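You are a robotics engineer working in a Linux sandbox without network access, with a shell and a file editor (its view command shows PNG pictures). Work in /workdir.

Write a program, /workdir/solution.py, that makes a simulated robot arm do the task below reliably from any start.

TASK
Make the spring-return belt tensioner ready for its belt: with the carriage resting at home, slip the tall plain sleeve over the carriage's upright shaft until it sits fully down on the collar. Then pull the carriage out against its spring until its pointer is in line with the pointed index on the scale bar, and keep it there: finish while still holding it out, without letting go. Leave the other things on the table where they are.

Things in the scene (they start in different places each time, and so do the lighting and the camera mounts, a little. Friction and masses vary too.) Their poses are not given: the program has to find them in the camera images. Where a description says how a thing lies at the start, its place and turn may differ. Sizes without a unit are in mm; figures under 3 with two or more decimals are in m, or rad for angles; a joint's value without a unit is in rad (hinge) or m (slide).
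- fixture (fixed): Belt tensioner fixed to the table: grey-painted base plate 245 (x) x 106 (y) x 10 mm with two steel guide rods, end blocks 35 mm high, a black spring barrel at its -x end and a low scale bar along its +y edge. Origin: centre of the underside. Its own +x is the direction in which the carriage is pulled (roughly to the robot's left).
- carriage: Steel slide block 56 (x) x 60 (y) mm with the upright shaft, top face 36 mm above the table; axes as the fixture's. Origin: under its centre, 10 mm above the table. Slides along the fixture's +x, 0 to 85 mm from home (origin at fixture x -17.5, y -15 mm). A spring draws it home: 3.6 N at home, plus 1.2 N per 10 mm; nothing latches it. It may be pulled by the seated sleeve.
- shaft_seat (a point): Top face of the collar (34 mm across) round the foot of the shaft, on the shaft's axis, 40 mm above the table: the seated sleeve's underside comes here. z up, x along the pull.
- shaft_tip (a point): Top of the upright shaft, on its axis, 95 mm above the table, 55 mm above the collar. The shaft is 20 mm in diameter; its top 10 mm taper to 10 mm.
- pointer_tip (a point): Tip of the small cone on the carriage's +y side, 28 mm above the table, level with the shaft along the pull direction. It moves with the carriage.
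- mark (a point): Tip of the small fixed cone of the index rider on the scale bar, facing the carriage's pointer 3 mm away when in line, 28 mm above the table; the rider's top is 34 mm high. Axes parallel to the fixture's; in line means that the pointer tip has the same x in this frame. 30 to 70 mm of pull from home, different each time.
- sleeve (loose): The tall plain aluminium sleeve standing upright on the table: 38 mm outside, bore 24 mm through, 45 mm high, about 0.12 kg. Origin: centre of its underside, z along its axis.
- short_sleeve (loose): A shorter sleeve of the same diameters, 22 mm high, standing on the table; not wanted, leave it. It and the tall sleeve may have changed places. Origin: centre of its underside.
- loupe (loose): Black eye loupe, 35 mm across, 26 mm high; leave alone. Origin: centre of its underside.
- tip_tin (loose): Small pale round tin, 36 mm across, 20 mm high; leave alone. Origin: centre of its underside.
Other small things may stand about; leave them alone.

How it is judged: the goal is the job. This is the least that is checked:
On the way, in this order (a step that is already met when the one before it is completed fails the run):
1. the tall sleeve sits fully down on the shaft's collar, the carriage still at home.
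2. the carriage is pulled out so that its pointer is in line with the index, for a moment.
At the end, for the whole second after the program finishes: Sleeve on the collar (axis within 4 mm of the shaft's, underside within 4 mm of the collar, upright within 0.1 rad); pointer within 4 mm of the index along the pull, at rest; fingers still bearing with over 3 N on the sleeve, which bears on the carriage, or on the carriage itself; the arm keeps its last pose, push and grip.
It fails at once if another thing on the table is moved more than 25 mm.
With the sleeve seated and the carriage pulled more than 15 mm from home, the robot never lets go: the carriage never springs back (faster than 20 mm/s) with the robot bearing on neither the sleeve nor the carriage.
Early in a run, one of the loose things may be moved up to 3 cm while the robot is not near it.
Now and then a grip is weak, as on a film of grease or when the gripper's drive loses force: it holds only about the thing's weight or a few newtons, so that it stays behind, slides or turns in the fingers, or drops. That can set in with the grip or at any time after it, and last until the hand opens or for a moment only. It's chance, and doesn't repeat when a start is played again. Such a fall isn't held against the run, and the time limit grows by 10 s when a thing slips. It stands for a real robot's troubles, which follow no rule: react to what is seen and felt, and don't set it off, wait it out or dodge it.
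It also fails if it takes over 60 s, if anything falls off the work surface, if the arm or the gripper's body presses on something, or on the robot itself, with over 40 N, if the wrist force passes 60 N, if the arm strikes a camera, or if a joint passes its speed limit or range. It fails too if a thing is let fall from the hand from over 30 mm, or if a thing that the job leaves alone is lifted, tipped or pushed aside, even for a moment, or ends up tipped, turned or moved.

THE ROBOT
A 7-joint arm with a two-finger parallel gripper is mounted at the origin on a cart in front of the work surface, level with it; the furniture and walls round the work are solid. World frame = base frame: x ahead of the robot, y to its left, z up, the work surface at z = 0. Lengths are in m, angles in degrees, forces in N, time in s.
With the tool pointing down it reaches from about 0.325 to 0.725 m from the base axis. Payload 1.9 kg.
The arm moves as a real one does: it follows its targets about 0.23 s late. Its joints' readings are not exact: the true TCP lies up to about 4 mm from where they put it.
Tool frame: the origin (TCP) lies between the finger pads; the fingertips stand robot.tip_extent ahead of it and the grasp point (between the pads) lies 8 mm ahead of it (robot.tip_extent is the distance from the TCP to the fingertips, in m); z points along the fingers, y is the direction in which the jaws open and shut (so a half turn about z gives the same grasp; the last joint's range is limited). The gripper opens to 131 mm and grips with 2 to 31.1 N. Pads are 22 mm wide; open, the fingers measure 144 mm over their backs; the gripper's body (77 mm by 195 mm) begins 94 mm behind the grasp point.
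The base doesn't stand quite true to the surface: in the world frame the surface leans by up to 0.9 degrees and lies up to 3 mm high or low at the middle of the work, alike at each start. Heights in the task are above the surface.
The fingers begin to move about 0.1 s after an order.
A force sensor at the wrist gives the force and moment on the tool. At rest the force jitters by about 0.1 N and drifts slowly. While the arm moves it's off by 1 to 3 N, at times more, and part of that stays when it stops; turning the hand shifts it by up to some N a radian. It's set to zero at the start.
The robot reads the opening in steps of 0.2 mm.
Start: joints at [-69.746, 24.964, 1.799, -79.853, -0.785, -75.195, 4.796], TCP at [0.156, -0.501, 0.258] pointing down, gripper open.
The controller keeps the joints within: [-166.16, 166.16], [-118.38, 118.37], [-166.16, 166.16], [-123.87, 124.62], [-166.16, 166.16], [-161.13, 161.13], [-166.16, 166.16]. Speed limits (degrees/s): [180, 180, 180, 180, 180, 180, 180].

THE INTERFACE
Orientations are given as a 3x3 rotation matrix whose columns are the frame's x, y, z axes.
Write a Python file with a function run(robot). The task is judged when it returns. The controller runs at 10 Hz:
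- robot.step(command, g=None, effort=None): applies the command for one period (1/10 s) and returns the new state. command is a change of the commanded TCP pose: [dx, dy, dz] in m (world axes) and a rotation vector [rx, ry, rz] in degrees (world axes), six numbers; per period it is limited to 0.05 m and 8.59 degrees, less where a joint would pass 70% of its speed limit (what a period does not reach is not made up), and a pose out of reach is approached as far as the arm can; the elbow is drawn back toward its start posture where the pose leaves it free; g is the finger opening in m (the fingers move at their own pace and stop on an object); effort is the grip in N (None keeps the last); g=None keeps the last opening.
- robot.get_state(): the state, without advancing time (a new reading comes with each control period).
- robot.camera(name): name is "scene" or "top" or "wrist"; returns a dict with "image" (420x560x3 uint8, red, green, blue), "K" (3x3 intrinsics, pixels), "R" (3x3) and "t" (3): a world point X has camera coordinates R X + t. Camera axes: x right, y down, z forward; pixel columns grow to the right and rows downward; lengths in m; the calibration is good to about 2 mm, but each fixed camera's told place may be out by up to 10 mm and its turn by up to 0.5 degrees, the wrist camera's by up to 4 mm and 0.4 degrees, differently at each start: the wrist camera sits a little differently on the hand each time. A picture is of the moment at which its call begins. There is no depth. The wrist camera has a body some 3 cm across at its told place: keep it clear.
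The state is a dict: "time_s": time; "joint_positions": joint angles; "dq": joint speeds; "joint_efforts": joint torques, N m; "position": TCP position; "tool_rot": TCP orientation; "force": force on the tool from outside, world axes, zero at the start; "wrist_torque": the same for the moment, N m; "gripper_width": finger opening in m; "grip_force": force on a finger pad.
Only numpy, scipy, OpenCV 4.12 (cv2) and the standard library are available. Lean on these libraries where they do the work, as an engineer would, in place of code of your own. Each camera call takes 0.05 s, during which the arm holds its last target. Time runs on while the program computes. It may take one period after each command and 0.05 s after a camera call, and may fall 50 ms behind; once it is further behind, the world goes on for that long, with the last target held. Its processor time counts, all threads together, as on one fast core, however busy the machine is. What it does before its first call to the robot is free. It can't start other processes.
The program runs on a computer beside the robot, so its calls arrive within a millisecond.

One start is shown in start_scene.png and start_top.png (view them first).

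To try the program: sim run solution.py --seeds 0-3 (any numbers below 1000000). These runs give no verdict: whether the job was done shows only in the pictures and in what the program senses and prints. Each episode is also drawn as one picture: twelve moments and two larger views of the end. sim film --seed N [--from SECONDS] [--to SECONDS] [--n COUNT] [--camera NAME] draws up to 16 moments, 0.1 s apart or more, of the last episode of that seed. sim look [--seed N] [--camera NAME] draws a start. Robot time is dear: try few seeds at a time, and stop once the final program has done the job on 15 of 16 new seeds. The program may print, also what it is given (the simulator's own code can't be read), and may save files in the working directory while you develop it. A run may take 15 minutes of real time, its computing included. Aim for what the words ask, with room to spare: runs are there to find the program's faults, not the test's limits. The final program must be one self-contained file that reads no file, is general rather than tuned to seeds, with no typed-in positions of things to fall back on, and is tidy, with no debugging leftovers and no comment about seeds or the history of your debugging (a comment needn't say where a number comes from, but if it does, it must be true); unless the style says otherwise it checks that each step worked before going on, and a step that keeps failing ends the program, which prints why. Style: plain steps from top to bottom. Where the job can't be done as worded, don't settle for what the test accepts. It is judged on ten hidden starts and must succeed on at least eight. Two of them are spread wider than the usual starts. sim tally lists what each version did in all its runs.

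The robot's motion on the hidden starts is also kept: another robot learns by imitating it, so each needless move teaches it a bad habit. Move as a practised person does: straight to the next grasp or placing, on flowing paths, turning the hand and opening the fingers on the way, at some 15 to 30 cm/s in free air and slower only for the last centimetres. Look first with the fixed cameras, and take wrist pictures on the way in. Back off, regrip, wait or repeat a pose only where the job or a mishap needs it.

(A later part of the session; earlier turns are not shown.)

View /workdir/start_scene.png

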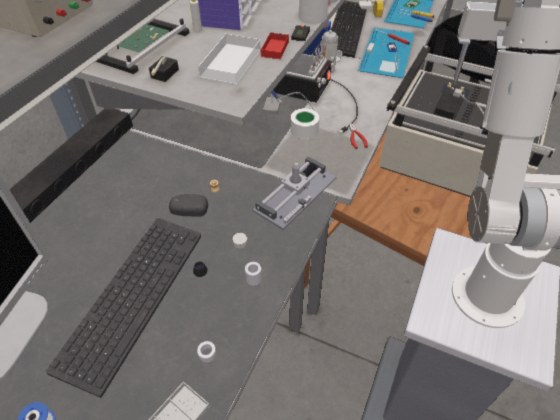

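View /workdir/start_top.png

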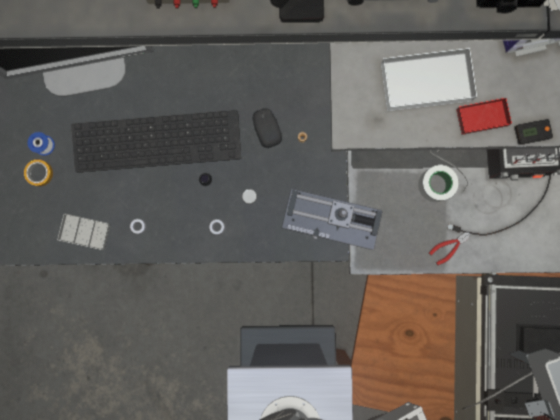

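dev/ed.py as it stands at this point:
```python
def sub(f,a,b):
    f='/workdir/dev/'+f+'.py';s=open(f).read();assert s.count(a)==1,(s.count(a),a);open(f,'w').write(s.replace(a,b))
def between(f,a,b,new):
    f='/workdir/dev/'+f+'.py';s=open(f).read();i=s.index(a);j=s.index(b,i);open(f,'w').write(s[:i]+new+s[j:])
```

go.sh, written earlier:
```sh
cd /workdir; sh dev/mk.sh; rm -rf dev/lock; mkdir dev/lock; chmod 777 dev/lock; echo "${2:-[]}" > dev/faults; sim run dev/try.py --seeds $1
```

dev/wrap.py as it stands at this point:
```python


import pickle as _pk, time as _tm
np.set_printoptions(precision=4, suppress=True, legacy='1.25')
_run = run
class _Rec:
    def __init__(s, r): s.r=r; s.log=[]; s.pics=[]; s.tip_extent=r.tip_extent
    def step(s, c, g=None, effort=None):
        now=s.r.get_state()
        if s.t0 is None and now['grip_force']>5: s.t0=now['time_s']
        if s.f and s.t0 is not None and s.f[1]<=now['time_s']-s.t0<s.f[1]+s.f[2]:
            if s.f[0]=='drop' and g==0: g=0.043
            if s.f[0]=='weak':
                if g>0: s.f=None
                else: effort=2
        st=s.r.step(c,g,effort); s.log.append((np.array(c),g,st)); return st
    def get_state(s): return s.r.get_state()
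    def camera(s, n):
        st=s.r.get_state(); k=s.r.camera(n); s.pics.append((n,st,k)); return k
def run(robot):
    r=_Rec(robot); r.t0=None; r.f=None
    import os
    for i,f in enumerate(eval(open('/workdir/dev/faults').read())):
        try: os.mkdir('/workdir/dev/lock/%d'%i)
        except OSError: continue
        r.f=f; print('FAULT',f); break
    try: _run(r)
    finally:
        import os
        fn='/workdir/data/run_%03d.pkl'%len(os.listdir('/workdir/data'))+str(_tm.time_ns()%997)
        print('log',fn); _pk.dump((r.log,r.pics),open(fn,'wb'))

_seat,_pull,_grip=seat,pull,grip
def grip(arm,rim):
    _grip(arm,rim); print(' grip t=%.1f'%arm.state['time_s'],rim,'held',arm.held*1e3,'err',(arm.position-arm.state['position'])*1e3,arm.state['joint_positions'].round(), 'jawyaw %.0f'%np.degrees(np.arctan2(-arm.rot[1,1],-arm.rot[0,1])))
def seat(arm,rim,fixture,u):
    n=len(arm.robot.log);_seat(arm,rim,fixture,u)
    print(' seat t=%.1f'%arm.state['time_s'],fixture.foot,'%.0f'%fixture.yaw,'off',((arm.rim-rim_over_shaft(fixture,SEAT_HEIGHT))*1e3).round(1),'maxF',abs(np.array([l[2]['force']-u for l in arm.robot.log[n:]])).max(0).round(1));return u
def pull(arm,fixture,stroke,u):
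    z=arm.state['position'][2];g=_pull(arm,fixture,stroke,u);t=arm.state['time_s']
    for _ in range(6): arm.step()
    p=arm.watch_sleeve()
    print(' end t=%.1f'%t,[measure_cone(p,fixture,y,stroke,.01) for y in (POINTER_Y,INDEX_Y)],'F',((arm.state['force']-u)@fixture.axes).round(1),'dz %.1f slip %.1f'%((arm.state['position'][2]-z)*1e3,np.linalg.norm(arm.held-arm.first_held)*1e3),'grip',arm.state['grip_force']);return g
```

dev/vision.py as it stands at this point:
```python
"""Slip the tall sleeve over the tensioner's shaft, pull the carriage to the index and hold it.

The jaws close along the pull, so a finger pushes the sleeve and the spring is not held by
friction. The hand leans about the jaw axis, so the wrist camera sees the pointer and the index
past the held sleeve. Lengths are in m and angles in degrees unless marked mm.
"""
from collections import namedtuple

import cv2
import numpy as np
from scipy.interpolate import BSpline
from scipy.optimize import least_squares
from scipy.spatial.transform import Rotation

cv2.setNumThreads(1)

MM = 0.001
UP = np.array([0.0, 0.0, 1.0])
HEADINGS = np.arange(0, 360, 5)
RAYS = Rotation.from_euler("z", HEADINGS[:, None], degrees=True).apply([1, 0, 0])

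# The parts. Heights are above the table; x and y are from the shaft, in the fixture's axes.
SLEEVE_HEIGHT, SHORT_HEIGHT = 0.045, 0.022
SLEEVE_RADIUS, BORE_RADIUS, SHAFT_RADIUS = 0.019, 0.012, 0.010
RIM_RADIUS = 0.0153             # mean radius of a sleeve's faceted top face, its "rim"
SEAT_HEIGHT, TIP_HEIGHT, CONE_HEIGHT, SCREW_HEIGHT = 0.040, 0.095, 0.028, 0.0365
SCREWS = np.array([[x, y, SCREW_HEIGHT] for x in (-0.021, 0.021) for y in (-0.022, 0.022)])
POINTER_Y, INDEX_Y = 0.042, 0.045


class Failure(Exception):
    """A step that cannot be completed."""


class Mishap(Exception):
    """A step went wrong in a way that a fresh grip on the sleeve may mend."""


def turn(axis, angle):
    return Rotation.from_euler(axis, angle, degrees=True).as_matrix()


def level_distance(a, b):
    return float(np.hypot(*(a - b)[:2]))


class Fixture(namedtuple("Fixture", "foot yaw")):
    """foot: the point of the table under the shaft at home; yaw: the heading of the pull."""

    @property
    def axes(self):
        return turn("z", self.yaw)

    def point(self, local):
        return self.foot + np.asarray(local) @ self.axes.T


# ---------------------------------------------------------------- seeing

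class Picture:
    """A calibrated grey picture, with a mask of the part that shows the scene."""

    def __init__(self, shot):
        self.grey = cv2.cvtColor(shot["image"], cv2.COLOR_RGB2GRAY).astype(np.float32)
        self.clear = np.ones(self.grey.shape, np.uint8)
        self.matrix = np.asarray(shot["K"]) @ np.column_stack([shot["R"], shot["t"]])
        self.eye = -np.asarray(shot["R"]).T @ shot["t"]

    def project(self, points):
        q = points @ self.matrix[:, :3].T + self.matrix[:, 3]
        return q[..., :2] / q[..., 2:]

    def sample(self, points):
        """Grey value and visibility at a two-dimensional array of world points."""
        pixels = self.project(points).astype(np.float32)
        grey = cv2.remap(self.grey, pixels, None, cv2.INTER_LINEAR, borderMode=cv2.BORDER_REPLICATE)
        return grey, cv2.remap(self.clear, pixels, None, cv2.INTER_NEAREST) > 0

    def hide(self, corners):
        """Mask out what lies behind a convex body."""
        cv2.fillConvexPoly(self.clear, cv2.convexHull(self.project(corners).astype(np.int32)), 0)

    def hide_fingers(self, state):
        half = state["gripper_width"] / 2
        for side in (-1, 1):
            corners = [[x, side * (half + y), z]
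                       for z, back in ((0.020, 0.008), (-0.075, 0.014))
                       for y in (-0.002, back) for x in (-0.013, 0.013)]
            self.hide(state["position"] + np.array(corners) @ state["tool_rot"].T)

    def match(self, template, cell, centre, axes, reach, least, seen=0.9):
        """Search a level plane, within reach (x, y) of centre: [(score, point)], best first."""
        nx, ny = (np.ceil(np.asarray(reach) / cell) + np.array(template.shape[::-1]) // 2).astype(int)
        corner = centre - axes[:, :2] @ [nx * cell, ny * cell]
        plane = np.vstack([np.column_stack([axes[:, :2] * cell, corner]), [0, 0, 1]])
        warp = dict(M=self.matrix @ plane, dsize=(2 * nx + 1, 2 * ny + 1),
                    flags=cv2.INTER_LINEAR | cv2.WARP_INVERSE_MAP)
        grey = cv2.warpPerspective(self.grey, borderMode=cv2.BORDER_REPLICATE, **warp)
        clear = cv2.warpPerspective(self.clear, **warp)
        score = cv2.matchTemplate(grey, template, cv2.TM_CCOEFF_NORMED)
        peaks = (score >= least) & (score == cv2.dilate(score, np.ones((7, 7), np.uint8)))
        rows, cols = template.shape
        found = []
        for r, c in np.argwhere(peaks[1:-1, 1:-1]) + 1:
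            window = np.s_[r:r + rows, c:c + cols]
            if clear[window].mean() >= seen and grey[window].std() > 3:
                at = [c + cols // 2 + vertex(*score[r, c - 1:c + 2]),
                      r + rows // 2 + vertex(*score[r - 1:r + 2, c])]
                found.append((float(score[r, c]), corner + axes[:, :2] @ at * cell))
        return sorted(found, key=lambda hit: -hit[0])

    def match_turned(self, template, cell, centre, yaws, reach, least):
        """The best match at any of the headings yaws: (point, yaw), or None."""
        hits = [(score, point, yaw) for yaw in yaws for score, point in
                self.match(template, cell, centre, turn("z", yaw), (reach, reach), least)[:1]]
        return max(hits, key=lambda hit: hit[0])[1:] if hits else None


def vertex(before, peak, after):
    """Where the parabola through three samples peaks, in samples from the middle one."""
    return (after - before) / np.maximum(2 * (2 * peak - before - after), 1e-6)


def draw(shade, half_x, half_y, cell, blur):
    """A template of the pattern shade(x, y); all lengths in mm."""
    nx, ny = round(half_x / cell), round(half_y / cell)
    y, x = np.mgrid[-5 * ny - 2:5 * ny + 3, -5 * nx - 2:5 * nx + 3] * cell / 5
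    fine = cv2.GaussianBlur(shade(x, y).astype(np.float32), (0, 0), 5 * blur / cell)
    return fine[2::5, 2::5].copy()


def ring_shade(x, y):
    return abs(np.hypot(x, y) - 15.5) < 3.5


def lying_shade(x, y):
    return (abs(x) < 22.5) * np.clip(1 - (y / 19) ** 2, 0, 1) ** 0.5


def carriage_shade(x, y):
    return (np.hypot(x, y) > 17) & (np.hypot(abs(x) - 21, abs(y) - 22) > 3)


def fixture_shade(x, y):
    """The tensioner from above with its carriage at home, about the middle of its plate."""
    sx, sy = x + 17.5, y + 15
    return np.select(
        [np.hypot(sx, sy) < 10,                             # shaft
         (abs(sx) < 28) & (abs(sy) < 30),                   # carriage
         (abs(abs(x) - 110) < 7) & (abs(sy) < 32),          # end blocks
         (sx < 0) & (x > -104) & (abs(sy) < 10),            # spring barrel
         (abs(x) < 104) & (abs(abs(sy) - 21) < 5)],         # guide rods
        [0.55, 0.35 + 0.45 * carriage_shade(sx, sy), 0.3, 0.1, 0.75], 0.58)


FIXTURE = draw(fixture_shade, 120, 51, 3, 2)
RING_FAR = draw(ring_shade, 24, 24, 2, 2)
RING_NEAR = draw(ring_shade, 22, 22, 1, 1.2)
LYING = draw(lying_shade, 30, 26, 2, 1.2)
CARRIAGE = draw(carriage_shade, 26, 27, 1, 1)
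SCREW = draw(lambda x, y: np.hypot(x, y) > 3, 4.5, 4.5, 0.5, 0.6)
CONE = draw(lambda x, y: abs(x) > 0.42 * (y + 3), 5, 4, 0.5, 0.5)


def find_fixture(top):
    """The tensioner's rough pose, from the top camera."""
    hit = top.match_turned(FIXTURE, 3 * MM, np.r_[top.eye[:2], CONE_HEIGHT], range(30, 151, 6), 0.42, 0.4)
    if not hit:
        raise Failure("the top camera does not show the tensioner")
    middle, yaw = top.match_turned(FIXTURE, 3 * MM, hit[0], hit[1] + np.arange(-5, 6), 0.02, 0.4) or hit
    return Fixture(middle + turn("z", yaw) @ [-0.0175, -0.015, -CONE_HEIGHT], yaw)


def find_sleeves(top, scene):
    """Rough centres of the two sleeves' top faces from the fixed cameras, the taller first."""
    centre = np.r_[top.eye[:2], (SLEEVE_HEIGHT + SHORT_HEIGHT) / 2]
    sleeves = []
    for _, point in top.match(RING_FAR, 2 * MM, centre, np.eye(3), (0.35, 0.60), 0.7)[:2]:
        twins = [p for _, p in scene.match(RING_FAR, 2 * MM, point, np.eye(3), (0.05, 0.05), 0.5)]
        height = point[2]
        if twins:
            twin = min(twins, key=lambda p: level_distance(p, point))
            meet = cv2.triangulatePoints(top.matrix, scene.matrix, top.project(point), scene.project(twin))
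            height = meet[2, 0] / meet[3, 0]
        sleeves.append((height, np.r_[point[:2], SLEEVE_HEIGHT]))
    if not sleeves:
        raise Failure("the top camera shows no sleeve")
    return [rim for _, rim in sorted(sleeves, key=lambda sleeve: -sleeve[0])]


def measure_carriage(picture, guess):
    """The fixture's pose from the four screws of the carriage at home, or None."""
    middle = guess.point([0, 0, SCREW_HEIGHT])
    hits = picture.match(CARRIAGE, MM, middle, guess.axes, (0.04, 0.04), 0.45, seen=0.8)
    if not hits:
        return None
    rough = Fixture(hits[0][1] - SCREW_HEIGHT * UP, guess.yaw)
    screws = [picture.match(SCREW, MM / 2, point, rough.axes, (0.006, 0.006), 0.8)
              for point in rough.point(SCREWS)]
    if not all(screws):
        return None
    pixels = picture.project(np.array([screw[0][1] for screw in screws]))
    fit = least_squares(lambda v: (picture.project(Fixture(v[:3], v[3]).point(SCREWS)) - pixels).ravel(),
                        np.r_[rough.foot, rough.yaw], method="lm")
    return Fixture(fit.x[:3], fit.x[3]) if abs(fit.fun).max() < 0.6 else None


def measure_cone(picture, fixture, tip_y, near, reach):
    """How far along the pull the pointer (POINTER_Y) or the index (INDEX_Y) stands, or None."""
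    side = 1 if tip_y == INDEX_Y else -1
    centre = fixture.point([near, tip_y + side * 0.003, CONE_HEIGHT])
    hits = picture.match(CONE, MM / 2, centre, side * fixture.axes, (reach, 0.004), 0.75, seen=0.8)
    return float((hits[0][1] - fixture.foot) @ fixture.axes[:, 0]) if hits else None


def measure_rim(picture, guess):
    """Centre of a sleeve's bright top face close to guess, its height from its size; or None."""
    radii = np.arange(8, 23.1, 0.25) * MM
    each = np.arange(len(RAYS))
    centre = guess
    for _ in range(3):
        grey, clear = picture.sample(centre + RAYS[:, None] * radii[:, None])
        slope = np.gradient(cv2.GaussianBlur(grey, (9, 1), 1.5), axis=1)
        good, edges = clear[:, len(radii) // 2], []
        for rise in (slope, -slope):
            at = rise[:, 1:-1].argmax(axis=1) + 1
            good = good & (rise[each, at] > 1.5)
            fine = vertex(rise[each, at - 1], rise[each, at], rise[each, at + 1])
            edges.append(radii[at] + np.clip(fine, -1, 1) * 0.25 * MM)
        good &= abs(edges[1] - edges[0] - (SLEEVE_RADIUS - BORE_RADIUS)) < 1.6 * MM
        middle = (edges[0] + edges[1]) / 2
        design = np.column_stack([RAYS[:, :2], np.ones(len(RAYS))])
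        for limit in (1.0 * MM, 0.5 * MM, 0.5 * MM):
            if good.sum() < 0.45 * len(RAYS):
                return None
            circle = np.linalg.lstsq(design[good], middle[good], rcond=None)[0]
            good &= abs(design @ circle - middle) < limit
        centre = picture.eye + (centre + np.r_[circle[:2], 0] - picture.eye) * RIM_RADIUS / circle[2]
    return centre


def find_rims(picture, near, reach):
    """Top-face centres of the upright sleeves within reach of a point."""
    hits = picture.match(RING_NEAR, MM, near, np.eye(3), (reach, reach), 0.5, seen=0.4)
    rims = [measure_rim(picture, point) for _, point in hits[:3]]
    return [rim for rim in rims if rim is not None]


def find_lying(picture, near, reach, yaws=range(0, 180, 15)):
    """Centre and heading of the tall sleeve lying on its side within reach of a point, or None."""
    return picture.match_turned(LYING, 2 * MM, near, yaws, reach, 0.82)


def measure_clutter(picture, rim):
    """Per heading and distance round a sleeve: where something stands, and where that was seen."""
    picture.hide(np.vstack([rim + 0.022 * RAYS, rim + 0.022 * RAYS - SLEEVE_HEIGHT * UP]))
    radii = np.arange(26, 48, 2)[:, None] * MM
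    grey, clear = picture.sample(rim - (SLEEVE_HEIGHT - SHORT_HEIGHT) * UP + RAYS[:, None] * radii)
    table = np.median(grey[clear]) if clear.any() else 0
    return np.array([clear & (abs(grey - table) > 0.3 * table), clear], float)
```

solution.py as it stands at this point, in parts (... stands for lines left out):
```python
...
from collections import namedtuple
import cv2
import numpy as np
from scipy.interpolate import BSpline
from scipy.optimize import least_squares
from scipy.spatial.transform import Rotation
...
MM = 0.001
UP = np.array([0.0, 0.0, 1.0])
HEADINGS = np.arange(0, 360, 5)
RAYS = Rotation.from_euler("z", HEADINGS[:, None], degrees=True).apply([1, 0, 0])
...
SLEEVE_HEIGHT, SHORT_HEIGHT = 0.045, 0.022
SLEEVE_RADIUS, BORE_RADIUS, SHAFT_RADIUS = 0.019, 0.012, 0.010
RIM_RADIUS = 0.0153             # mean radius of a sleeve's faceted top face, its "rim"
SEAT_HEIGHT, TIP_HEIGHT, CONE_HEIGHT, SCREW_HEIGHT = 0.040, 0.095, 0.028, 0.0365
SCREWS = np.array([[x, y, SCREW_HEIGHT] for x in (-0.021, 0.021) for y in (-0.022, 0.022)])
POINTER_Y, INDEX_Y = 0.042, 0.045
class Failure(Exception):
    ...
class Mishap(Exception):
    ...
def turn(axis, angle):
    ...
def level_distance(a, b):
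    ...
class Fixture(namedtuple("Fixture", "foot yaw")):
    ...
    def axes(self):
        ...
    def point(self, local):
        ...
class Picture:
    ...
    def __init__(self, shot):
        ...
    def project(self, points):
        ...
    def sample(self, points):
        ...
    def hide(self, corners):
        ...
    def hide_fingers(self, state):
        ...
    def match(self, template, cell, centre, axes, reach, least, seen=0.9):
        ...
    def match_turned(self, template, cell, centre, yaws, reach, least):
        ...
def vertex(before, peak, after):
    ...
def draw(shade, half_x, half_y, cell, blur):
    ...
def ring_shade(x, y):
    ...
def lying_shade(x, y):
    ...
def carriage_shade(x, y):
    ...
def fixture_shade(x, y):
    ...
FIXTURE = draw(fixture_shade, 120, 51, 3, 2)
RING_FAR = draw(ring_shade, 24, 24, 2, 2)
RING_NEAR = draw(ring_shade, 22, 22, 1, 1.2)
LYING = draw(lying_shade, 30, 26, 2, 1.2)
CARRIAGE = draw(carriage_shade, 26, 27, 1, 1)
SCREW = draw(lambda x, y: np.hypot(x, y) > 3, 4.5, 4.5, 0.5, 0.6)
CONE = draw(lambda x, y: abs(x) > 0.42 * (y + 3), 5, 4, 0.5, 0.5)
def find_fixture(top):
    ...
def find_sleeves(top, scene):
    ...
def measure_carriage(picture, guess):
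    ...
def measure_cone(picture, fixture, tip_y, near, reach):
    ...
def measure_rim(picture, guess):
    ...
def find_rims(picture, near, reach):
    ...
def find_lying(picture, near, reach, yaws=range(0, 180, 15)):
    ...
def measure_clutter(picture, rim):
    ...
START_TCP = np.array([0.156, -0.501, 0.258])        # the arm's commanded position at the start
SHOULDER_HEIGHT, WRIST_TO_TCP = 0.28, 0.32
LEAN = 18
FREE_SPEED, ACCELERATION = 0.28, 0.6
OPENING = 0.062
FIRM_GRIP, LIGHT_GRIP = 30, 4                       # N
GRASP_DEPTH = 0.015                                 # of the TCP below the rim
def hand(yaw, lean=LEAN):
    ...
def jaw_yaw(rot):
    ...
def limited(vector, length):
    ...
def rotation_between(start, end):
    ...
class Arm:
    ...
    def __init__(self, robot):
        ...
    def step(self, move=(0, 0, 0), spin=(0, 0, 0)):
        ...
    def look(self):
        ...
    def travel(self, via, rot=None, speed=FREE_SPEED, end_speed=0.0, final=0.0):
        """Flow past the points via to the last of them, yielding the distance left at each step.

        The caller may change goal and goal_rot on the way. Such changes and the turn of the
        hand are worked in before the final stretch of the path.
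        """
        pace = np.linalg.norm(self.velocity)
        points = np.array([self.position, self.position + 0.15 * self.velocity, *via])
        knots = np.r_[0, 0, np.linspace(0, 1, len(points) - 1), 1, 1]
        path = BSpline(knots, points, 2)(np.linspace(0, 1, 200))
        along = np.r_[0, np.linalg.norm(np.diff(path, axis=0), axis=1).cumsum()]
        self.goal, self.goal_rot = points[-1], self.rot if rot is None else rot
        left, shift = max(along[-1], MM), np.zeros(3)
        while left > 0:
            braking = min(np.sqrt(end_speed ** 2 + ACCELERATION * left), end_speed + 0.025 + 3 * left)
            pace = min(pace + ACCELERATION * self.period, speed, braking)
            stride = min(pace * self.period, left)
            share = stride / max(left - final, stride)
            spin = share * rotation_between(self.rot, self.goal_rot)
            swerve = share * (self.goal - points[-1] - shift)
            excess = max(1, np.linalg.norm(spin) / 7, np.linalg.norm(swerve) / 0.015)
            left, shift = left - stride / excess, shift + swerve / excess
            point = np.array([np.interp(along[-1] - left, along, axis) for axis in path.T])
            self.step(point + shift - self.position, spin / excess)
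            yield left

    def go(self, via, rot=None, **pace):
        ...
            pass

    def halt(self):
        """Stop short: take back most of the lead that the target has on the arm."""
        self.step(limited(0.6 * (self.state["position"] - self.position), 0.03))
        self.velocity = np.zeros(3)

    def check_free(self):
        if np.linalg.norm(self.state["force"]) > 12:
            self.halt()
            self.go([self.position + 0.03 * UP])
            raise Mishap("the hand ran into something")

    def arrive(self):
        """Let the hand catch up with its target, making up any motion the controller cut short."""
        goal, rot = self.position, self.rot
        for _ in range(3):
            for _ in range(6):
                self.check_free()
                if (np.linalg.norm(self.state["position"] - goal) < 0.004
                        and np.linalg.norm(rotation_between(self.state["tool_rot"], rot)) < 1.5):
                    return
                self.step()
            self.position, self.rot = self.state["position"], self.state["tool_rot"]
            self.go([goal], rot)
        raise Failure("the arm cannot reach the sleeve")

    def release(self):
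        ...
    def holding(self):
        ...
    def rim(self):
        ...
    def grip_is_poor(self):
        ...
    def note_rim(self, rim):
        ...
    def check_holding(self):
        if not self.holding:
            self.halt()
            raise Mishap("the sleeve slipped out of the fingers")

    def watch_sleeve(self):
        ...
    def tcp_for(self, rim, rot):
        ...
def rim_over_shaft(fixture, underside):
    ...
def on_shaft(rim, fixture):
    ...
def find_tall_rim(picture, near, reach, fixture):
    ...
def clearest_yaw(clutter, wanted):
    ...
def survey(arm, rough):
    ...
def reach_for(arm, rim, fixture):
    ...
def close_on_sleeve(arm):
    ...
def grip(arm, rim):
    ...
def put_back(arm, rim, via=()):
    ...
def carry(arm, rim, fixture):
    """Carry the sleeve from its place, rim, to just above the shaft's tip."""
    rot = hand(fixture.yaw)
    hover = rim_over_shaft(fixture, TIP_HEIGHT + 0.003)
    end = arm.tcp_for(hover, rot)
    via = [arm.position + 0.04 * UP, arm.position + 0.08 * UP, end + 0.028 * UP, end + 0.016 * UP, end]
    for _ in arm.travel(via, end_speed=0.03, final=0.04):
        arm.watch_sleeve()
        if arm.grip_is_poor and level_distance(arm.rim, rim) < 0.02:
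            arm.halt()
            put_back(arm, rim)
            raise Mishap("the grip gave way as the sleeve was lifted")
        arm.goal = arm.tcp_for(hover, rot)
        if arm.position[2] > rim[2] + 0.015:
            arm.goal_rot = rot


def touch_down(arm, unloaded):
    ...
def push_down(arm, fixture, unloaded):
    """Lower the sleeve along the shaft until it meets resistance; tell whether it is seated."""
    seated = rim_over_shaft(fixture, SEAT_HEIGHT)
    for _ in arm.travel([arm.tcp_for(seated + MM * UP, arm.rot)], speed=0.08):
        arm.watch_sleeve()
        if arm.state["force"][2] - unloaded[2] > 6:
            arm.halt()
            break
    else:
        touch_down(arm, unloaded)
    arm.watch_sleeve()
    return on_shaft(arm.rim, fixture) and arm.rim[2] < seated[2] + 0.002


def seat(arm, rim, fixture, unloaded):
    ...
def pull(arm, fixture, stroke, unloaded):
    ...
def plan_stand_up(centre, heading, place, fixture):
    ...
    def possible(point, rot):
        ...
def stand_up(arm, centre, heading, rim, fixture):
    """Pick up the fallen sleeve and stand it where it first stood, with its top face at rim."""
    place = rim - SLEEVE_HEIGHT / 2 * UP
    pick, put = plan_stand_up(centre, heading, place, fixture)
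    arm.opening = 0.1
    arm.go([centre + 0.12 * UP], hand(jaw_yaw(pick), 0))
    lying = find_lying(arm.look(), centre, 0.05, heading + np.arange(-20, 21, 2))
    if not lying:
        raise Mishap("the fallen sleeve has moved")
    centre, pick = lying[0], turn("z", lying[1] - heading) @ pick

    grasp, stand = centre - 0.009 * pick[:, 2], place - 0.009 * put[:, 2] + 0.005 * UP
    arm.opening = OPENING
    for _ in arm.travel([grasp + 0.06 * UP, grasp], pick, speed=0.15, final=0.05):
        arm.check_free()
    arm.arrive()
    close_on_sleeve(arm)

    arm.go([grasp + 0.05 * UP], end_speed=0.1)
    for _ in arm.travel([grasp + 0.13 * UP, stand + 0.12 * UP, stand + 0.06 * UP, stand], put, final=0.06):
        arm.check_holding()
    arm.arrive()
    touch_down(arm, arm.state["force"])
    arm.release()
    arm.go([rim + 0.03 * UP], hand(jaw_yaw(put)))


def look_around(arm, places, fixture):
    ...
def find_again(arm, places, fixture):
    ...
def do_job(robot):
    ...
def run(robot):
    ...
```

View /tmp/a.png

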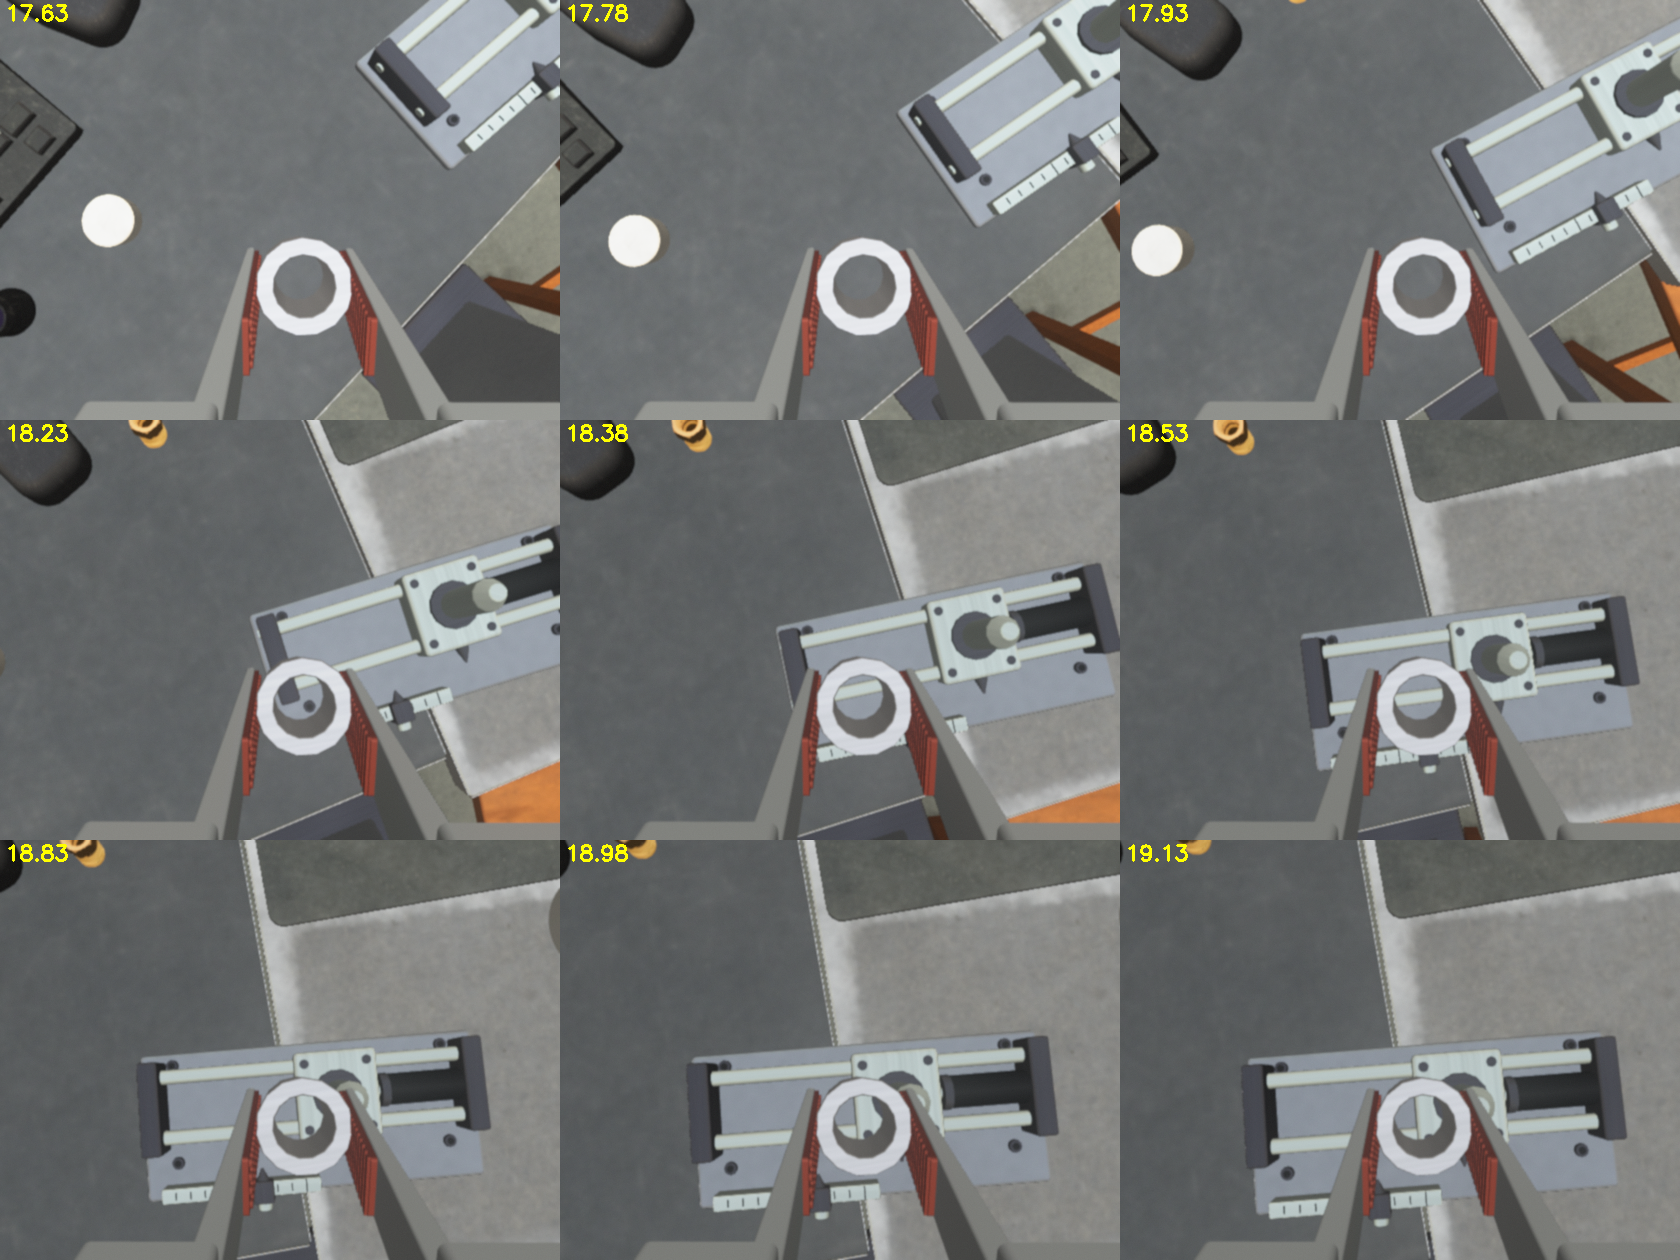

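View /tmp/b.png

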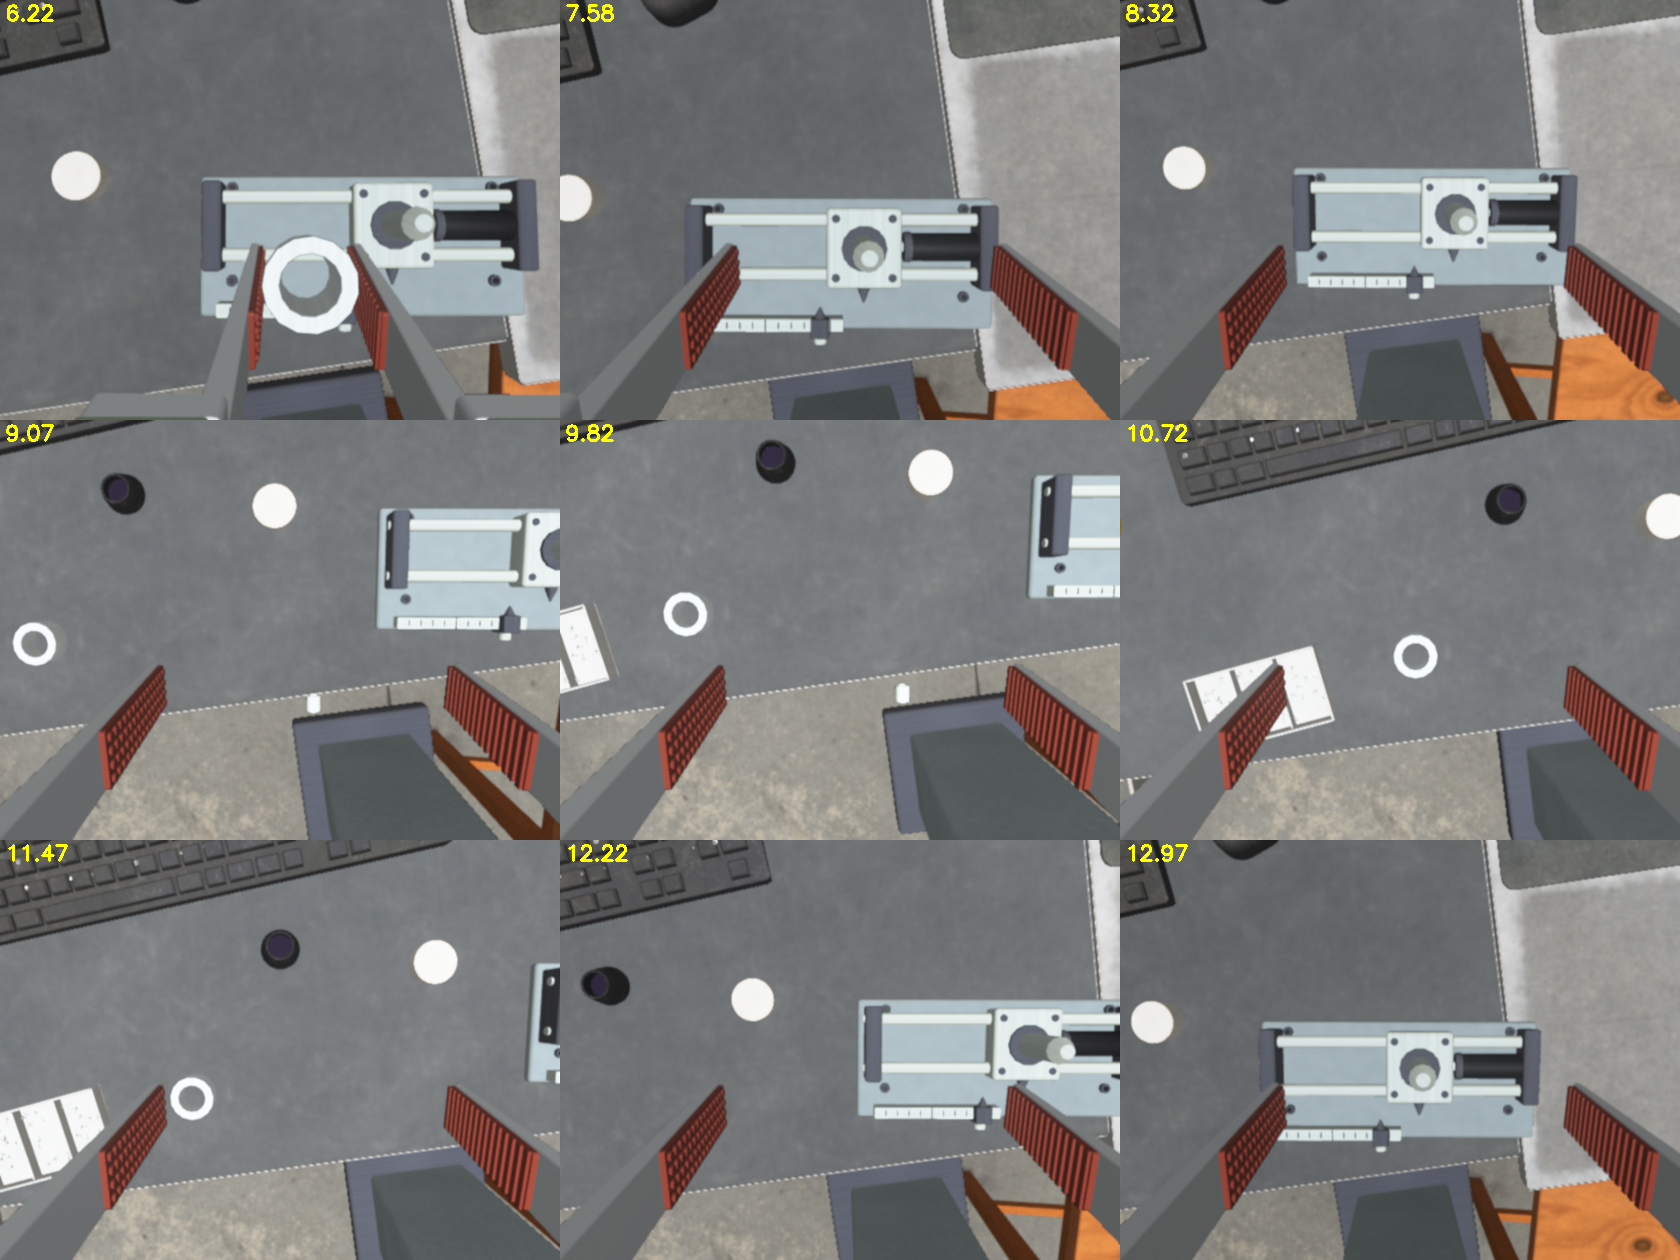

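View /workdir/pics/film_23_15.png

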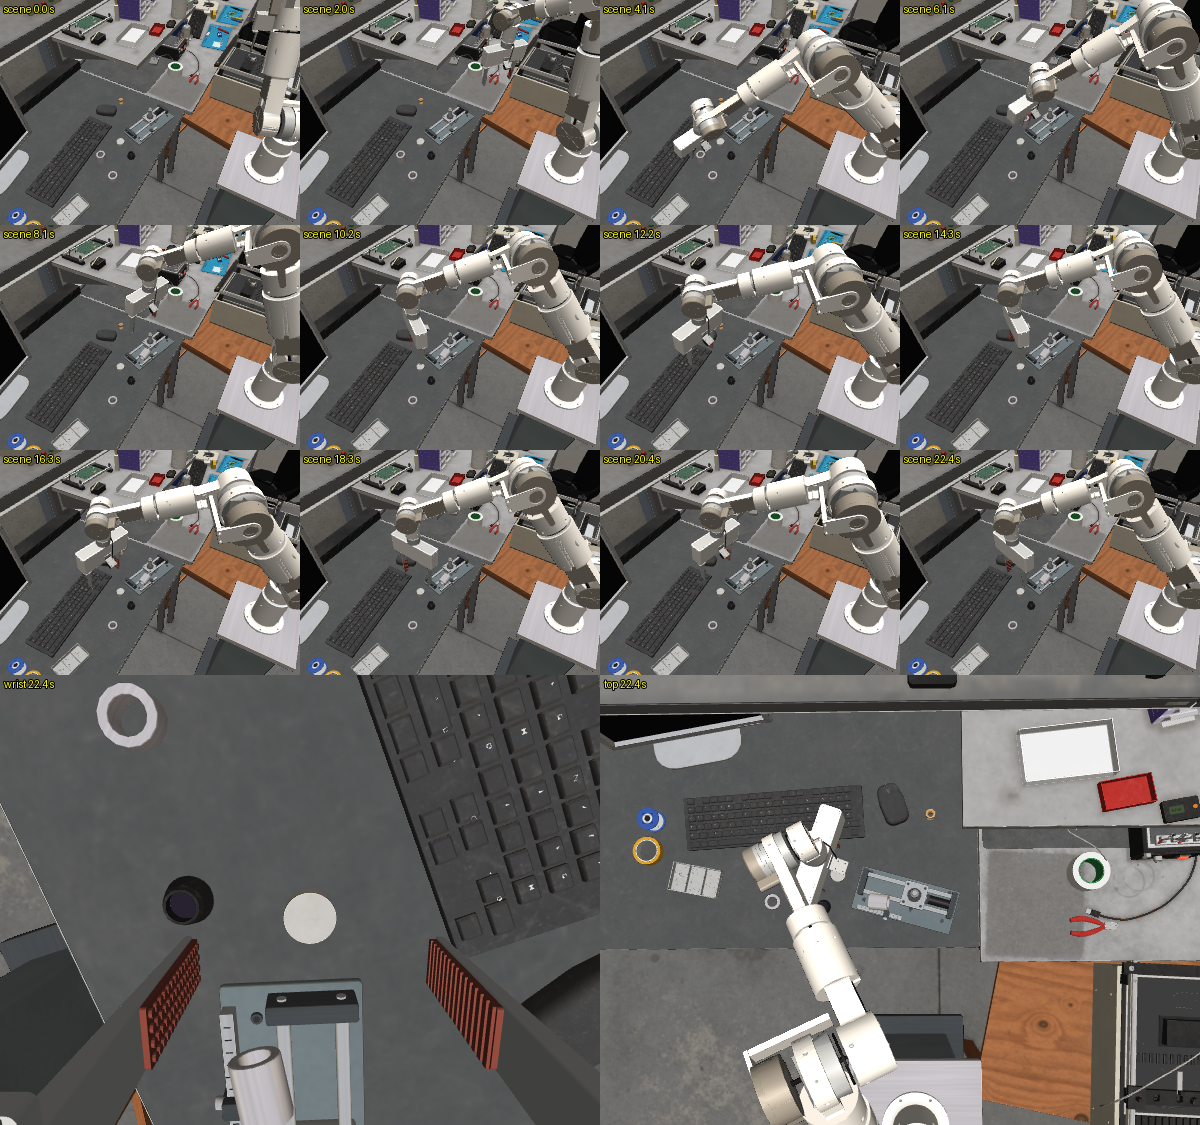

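```bash
cd /workdir/dev; python3 - <<'E'
from ed import *
between('motion','''            excess = max(1''','''            yield left''','''            swing = np.cross(self.position, point(left - stride) - point(left))[2]
            swing = np.degrees(swing / (self.position[:2] @ self.position[:2]))
            twist = np.linalg.norm(spin - 1.7 * swing * UP)         # about what the wrist must turn
            excess = max(1, np.linalg.norm(spin) / 7, twist / 10, np.linalg.norm(swerve) / 0.015)
            left, shift = left - stride / excess, shift + swerve / excess
            self.step(point(left) + shift - self.position, spin / excess)
''')
sub('motion','''        self.goal, self.goal_rot = points[-1]''','''
        def point(from_end):
            return np.array([np.interp(along[-1] - from_end, along, axis) for axis in path.T])

        self.goal, self.goal_rot = points[-1]''')
between('motion','    def halt','    def check_free','''    def halt(self, share=0.6):
        """Stop short by taking back a share of the lead that the target has on the arm."""
        self.step(limited(share * (self.state["position"] - self.position), 0.03))
        self.velocity = np.zeros(3)

''')
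sub('motion','''            self.halt()
            self.go([self.position + 0.03''','''            self.halt(1.2)
            self.go([self.position + 0.03''')
sub('motion','= 30, 4 ','= 20, 4 ')
sub('motion','cannot reach the sleeve','cannot reach its target')
sub('steps','''speed=0.08):
        arm.watch_sleeve()
        if arm.state["force"][2] - unloaded[2] > 6:
            arm.halt()
            break
''','''speed=0.07):
        if arm.state["force"][2] - unloaded[2] > 6:
            arm.halt(1.1)
            break
        arm.check_holding()
''')
sub('steps','''            arm.goal_rot = rot
''','''            arm.goal_rot = rot
    if level_distance(arm.rim, hover) > 0.005:
        arm.arrive()
''')
sub('steps','range(14)','range(18)')
sub('steps','put[:, 2] + 0.005 * UP','put[:, 2] + 0.003 * UP')
sub('wrap','(r.log,r.pics)','(r.log,r.pics[-85:])')
E
sh mk.sh; cd ..; rm data/run_022*; touch data/run_022; cat > dev/t4.py <<'E'
import sys,pickle,glob;sys.path.insert(0,'.')
from solution import *
np.set_printoptions(precision=3,suppress=True)
DISC=draw(lambda x,y:np.hypot(x,y)<18,28,28,2,1.2)
for fn in sorted(glob.glob('data/run_0*pkl*'))[5:]:
    log,pics=pickle.load(open(fn,'rb'));res={}
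    for n,s,k in pics:
        if n!='wrist' or s['position'][2]<.12 or s['position'][1]<-.2: continue
        p=Picture(k);p.hide_fingers(s);c=np.r_[s['position'][:2],.019];best={}
        for y in range(0,180,15):
            for sc,pt in p.match(LYING,2*MM,c,turn('z',y),(.18,.18),.74):
                key=tuple((pt[:2]/.04).round()*.04)
                if sc>best.get(key,(0,))[0]: best[key]=(sc,pt)
        for key,(sc,pt) in best.items():
            d=p.match(DISC,2*MM,pt,np.eye(3),(.01,.01),0,0)
            res.setdefault(key,[]).append((round(sc,2),round(d[0][0],2) if d else 0))
    for key,v in res.items(): print(fn[5:12],np.array(key),sorted(v)[::-1][:3],sorted(v)[0])
E
python3 dev/t4.py
```

```text
run_007 [0.6  0.16] [(0.8, 0.98), (0.79, 0.99), (0.79, 0.99)] (0.79, 0.98)
run_007 [0.64 0.16] [(0.78, 0.99), (0.77, 0.99)] (0.77, 0.99)
run_008 [0.64 0.16] [(0.79, 0.99), (0.79, 0.98), (0.79, 0.97)] (0.78, 0.97)
run_008 [0.6  0.16] [(0.84, 0.98), (0.81, 0.98), (0.79, 0.99)] (0.76, 0.98)
run_009 [0.64 0.2 ] [(0.78, 0.98), (0.78, 0.98), (0.78, 0.98)] (0.77, 0.98)
run_010 [0.6  0.12] [(0.78, 0.98), (0.78, 0.98), (0.78, 0.98)] (0.77, 0.97)
run_011 [0.64 0.12] [(0.79, 0.97), (0.78, 0.99), (0.78, 0.99)] (0.78, 0.97)
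run_012 [0.64 0.12] [(0.79, 0.97), (0.79, 0.97), (0.79, 0.97)] (0.78, 0.9)
run_012 [0.64 0.08] [(0.79, 0.98), (0.79, 0.97), (0.79, 0.97)] (0.78, 0.9)
run_013 [0.6  0.16] [(0.79, 0.98), (0.78, 0.99), (0.78, 0.99)] (0.77, 0.91)
run_014 [0.64 0.16] [(0.8, 0.96), (0.79, 0.99), (0.79, 0.99)] (0.77, 0.99)
run_015 [0.64 0.16] [(0.81, 0.98), (0.8, 0.99), (0.8, 0.99)] (0.79, 0.98)
run_015 [ 0.6 -0. ] [(0.8, 0.65)] (0.8, 0.65)
run_015 [ 0.64 -0.  ] [(0.97, 0.73), (0.95, 0.72)] (0.95, 0.72)
run_016 [0.64 0.16] [(0.79, 0.99), (0.79, 0.98), (0.79, 0.98)] (0.78, 0.89)
run_017 [0.64 0.16] [(0.81, 0.99), (0.81, 0.98), (0.81, 0.98)] (0.78, 0.99)
run_018 [0.6  0.12] [(0.84, 0.98), (0.82, 0.99), (0.81, 0.99)] (0.79, 0.99)
run_019 [0.6  0.12] [(0.8, 0.99), (0.8, 0.99), (0.8, 0.99)] (0.79, 0.98)
run_019 [0.6  0.08] [(0.8, 0.99), (0.8, 0.99), (0.8, 0.98)] (0.79, 0.98)
run_020 [0.6  0.16] [(0.79, 0.99), (0.79, 0.99), (0.79, 0.99)] (0.78, 0.98)
run_020 [0.6  0.12] [(0.8, 0.98), (0.79, 0.99), (0.79, 0.99)] (0.79, 0.97)
run_021 [0.64 0.16] [(0.79, 0.99), (0.79, 0.98), (0.78, 0.99)] (0.78, 0.98)
run_021 [0.6  0.16] [(0.79, 0.97), (0.78, 0.98), (0.78, 0.98)] (0.77, 0.98)
run_021 [0.52 0.04] [(0.92, 0.73), (0.91, 0.73)] (0.91, 0.73)
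```

```bash
cd /workdir/dev; grep -c "twist" motion.py; sed -i 's/reach, 0.82)/reach, 0.87)/' vision.py; cat >> wrap.py <<'E'
_carry,_seat2=carry,seat
def _off(arm,fx):
    return Fixture(fx.foot+[.011,0,0],fx.yaw) if arm.robot.f and arm.robot.f[0]=='block' else fx
def carry(arm,rim,fx): _carry(arm,rim,_off(arm,fx))
def seat(arm,rim,fx,u):
    try: _seat2(arm,rim,_off(arm,fx),u)
    finally:
        if arm.robot.f and arm.robot.f[0]=='block': arm.robot.f=None
E
sh go.sh 16 "[('drop',.9,.2)]"; sh go.sh 7 "[('drop',2.3,.2)]"; sh go.sh 17-18 "[('weak',1.0,30),('block',0,0)]"
```

```text
2
seed 16: ran (14.51 s, 0.06 s of it while the program computed)
  peaks (forces smoothed over 0.04 s; joint_speed as a share of its limit): {'wrist_N': 10.56, 'joint_speed': 0.32}
  printed:
    FAULT ('drop', 0.9, 0.2)
     grip t=4.7 [0.4956 0.2335 0.043 ] held [  4.8438  -0.0444 -14.4863] err [-0.0343  0.081   0.0159] [  37.   38.   -2. -111.  -31.  -21.   70.] jawyaw 84
    Mishap at 5.6 s: the grip gave way as the sleeve was lifted.
     grip t=6.8 [0.4944 0.2331 0.0432] held [  4.9179  -0.0026 -14.6629] err [0.1152 0.28   0.3531] [  41.   39.   -7. -109.  -22.  -20.   62.] jawyaw 84
     seat t=10.8 [ 0.5225 -0.1948  0.0008] 84 off [ 0.4 -0.4 -1.4] maxF [1.4 1.1 3.9]
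     end t=12.5 [0.05476760002225634, 0.054960276257246726] F [-9.9  0.1  0.9] dz 0.0 slip 0.9 grip 19.92758489737753
    Holding the carriage 54.9 mm out, the pointer 0.4 mm from the index.
    log /workdir/data/run_023.pkl383
seed 16 drawn, picture: /workdir/pics/film_24_16.png
1 run
seed 7: ran (13.61 s, 0.06 s of it while the program computed)
  peaks (forces smoothed over 0.04 s; joint_speed as a share of its limit): {'wrist_N': 44.87, 'joint_speed': 0.26}
  printed:
    FAULT ('drop', 2.3, 0.2)
     grip t=4.8 [0.5567 0.2459 0.0432] held [  4.7903  -0.4182 -14.3333] err [-0.0169  0.2618 -0.0914] [ 32.  43.   2. -99. -29. -28.  67.] jawyaw 80
    Mishap at 7.8 s: the sleeve slipped out of the fingers.
     grip t=9.1 [ 0.5701 -0.0756  0.0844] held [  5.1991  -0.4377 -14.6968] err [0.3139 0.2771 0.3394] [  -2.   34.   -1. -104.   -4.  -24.   11.] jawyaw 80
     seat t=9.8 [ 0.5713 -0.0764  0.    ] 80 off [ 0.5 -0.4 -0.7] maxF [1.3 0.3 3.3]
     end t=11.6 [0.04203157459199432, 0.04223759828507902] F [-9.2 -1.   3.1] dz 0.1 slip 0.0 grip 19.97913882136345
    Holding the carriage 41.9 mm out, the pointer 0.4 mm from the index.
    log /workdir/data/run_024.pkl84
seed 7 drawn, picture: /workdir/pics/film_25_7.png
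1 run
seed 17: ran (14.03 s, 0.08 s of it while the program computed)
  peaks (forces smoothed over 0.04 s; joint_speed as a share of its limit): {'wrist_N': 10.62, 'joint_speed': 0.35}
  printed:
    FAULT ('weak', 1.0, 30)
     grip t=4.6 [0.4965 0.1789 0.0453] held [  4.7449  -0.0309 -14.4433] err [-0.0589  0.1174  0.0279] [  32.   36.   -4. -115.  -29.  -16.   62.] jawyaw 85
    Mishap at 8.5 s: the grip on the seated sleeve is too poor for the pull.
     grip t=9.6 [ 0.5388 -0.1848  0.0864] held [  5.014    0.0402 -14.6604] err [ 0.0767 -0.2629  0.3613] [ -19.   33.    3. -104.    4.  -25.  -15.] jawyaw 85
     seat t=10.3 [ 0.5386 -0.185   0.0029] 85 off [ 0.3  0.2 -1.5] maxF [1.5 1.9 3.1]
     end t=12.0 [0.04057117887213825, 0.040402823213487864] F [-8.8  0.6  1.4] dz 0.0 slip 0.3 grip 19.984750601622068
    Holding the carriage 38.4 mm out, the pointer 0.1 mm from the index.
    log /workdir/data/run_025.pkl289
seed 18: ran (22.78 s, 0.08 s of it while the program computed)
  peaks (forces smoothed over 0.04 s; joint_speed as a share of its limit): {'wrist_N': 13.23, 'joint_speed': 0.3}
  printed:
    FAULT ('block', 0, 0)
     grip t=4.6 [0.4851 0.2519 0.0429] held [  5.1046   1.2354 -14.9097] err [-0.0719  0.0572 -0.0229] [  39.   39.   -0. -109.  -35.  -26.   85.] jawyaw 75
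    Mishap at 5.5 s: the grip gave way as the sleeve was lifted.
     grip t=6.7 [0.4843 0.2511 0.043 ] held [  4.8005   1.3032 -14.6722] err [0.1049 0.2416 0.2522] [  44.   40.   -6. -107.  -26.  -25.   78.] jawyaw 75
    Mishap at 12.9 s: the sleeve did not go down the shaft.
     grip t=14.8 [0.4616 0.2569 0.0428] held [  4.7393   1.2765 -15.2523] err [-0.1216  0.1839  0.0154] [  53.   42.  -16. -106.  -12.  -23.   68.] jawyaw 75
     seat t=18.6 [ 0.5097 -0.1432  0.0014] 75 off [ 0.4 -0.5 -1.2] maxF [0.6 1.4 3.5]
     end t=20.8 [0.06719137553125622, 0.06729716842621566] F [-11.5  -0.4   3.1] dz 0.1 slip 0.4 grip 19.94284632615745
    Holding the carriage 68.6 mm out, the pointer 0.3 mm from the index.
    log /workdir/data/run_026.pkl52
seed 17 drawn, picture: /workdir/pics/film_27_17.png
seed 18 drawn, picture: /workdir/pics/film_27_18.png
2 run
```

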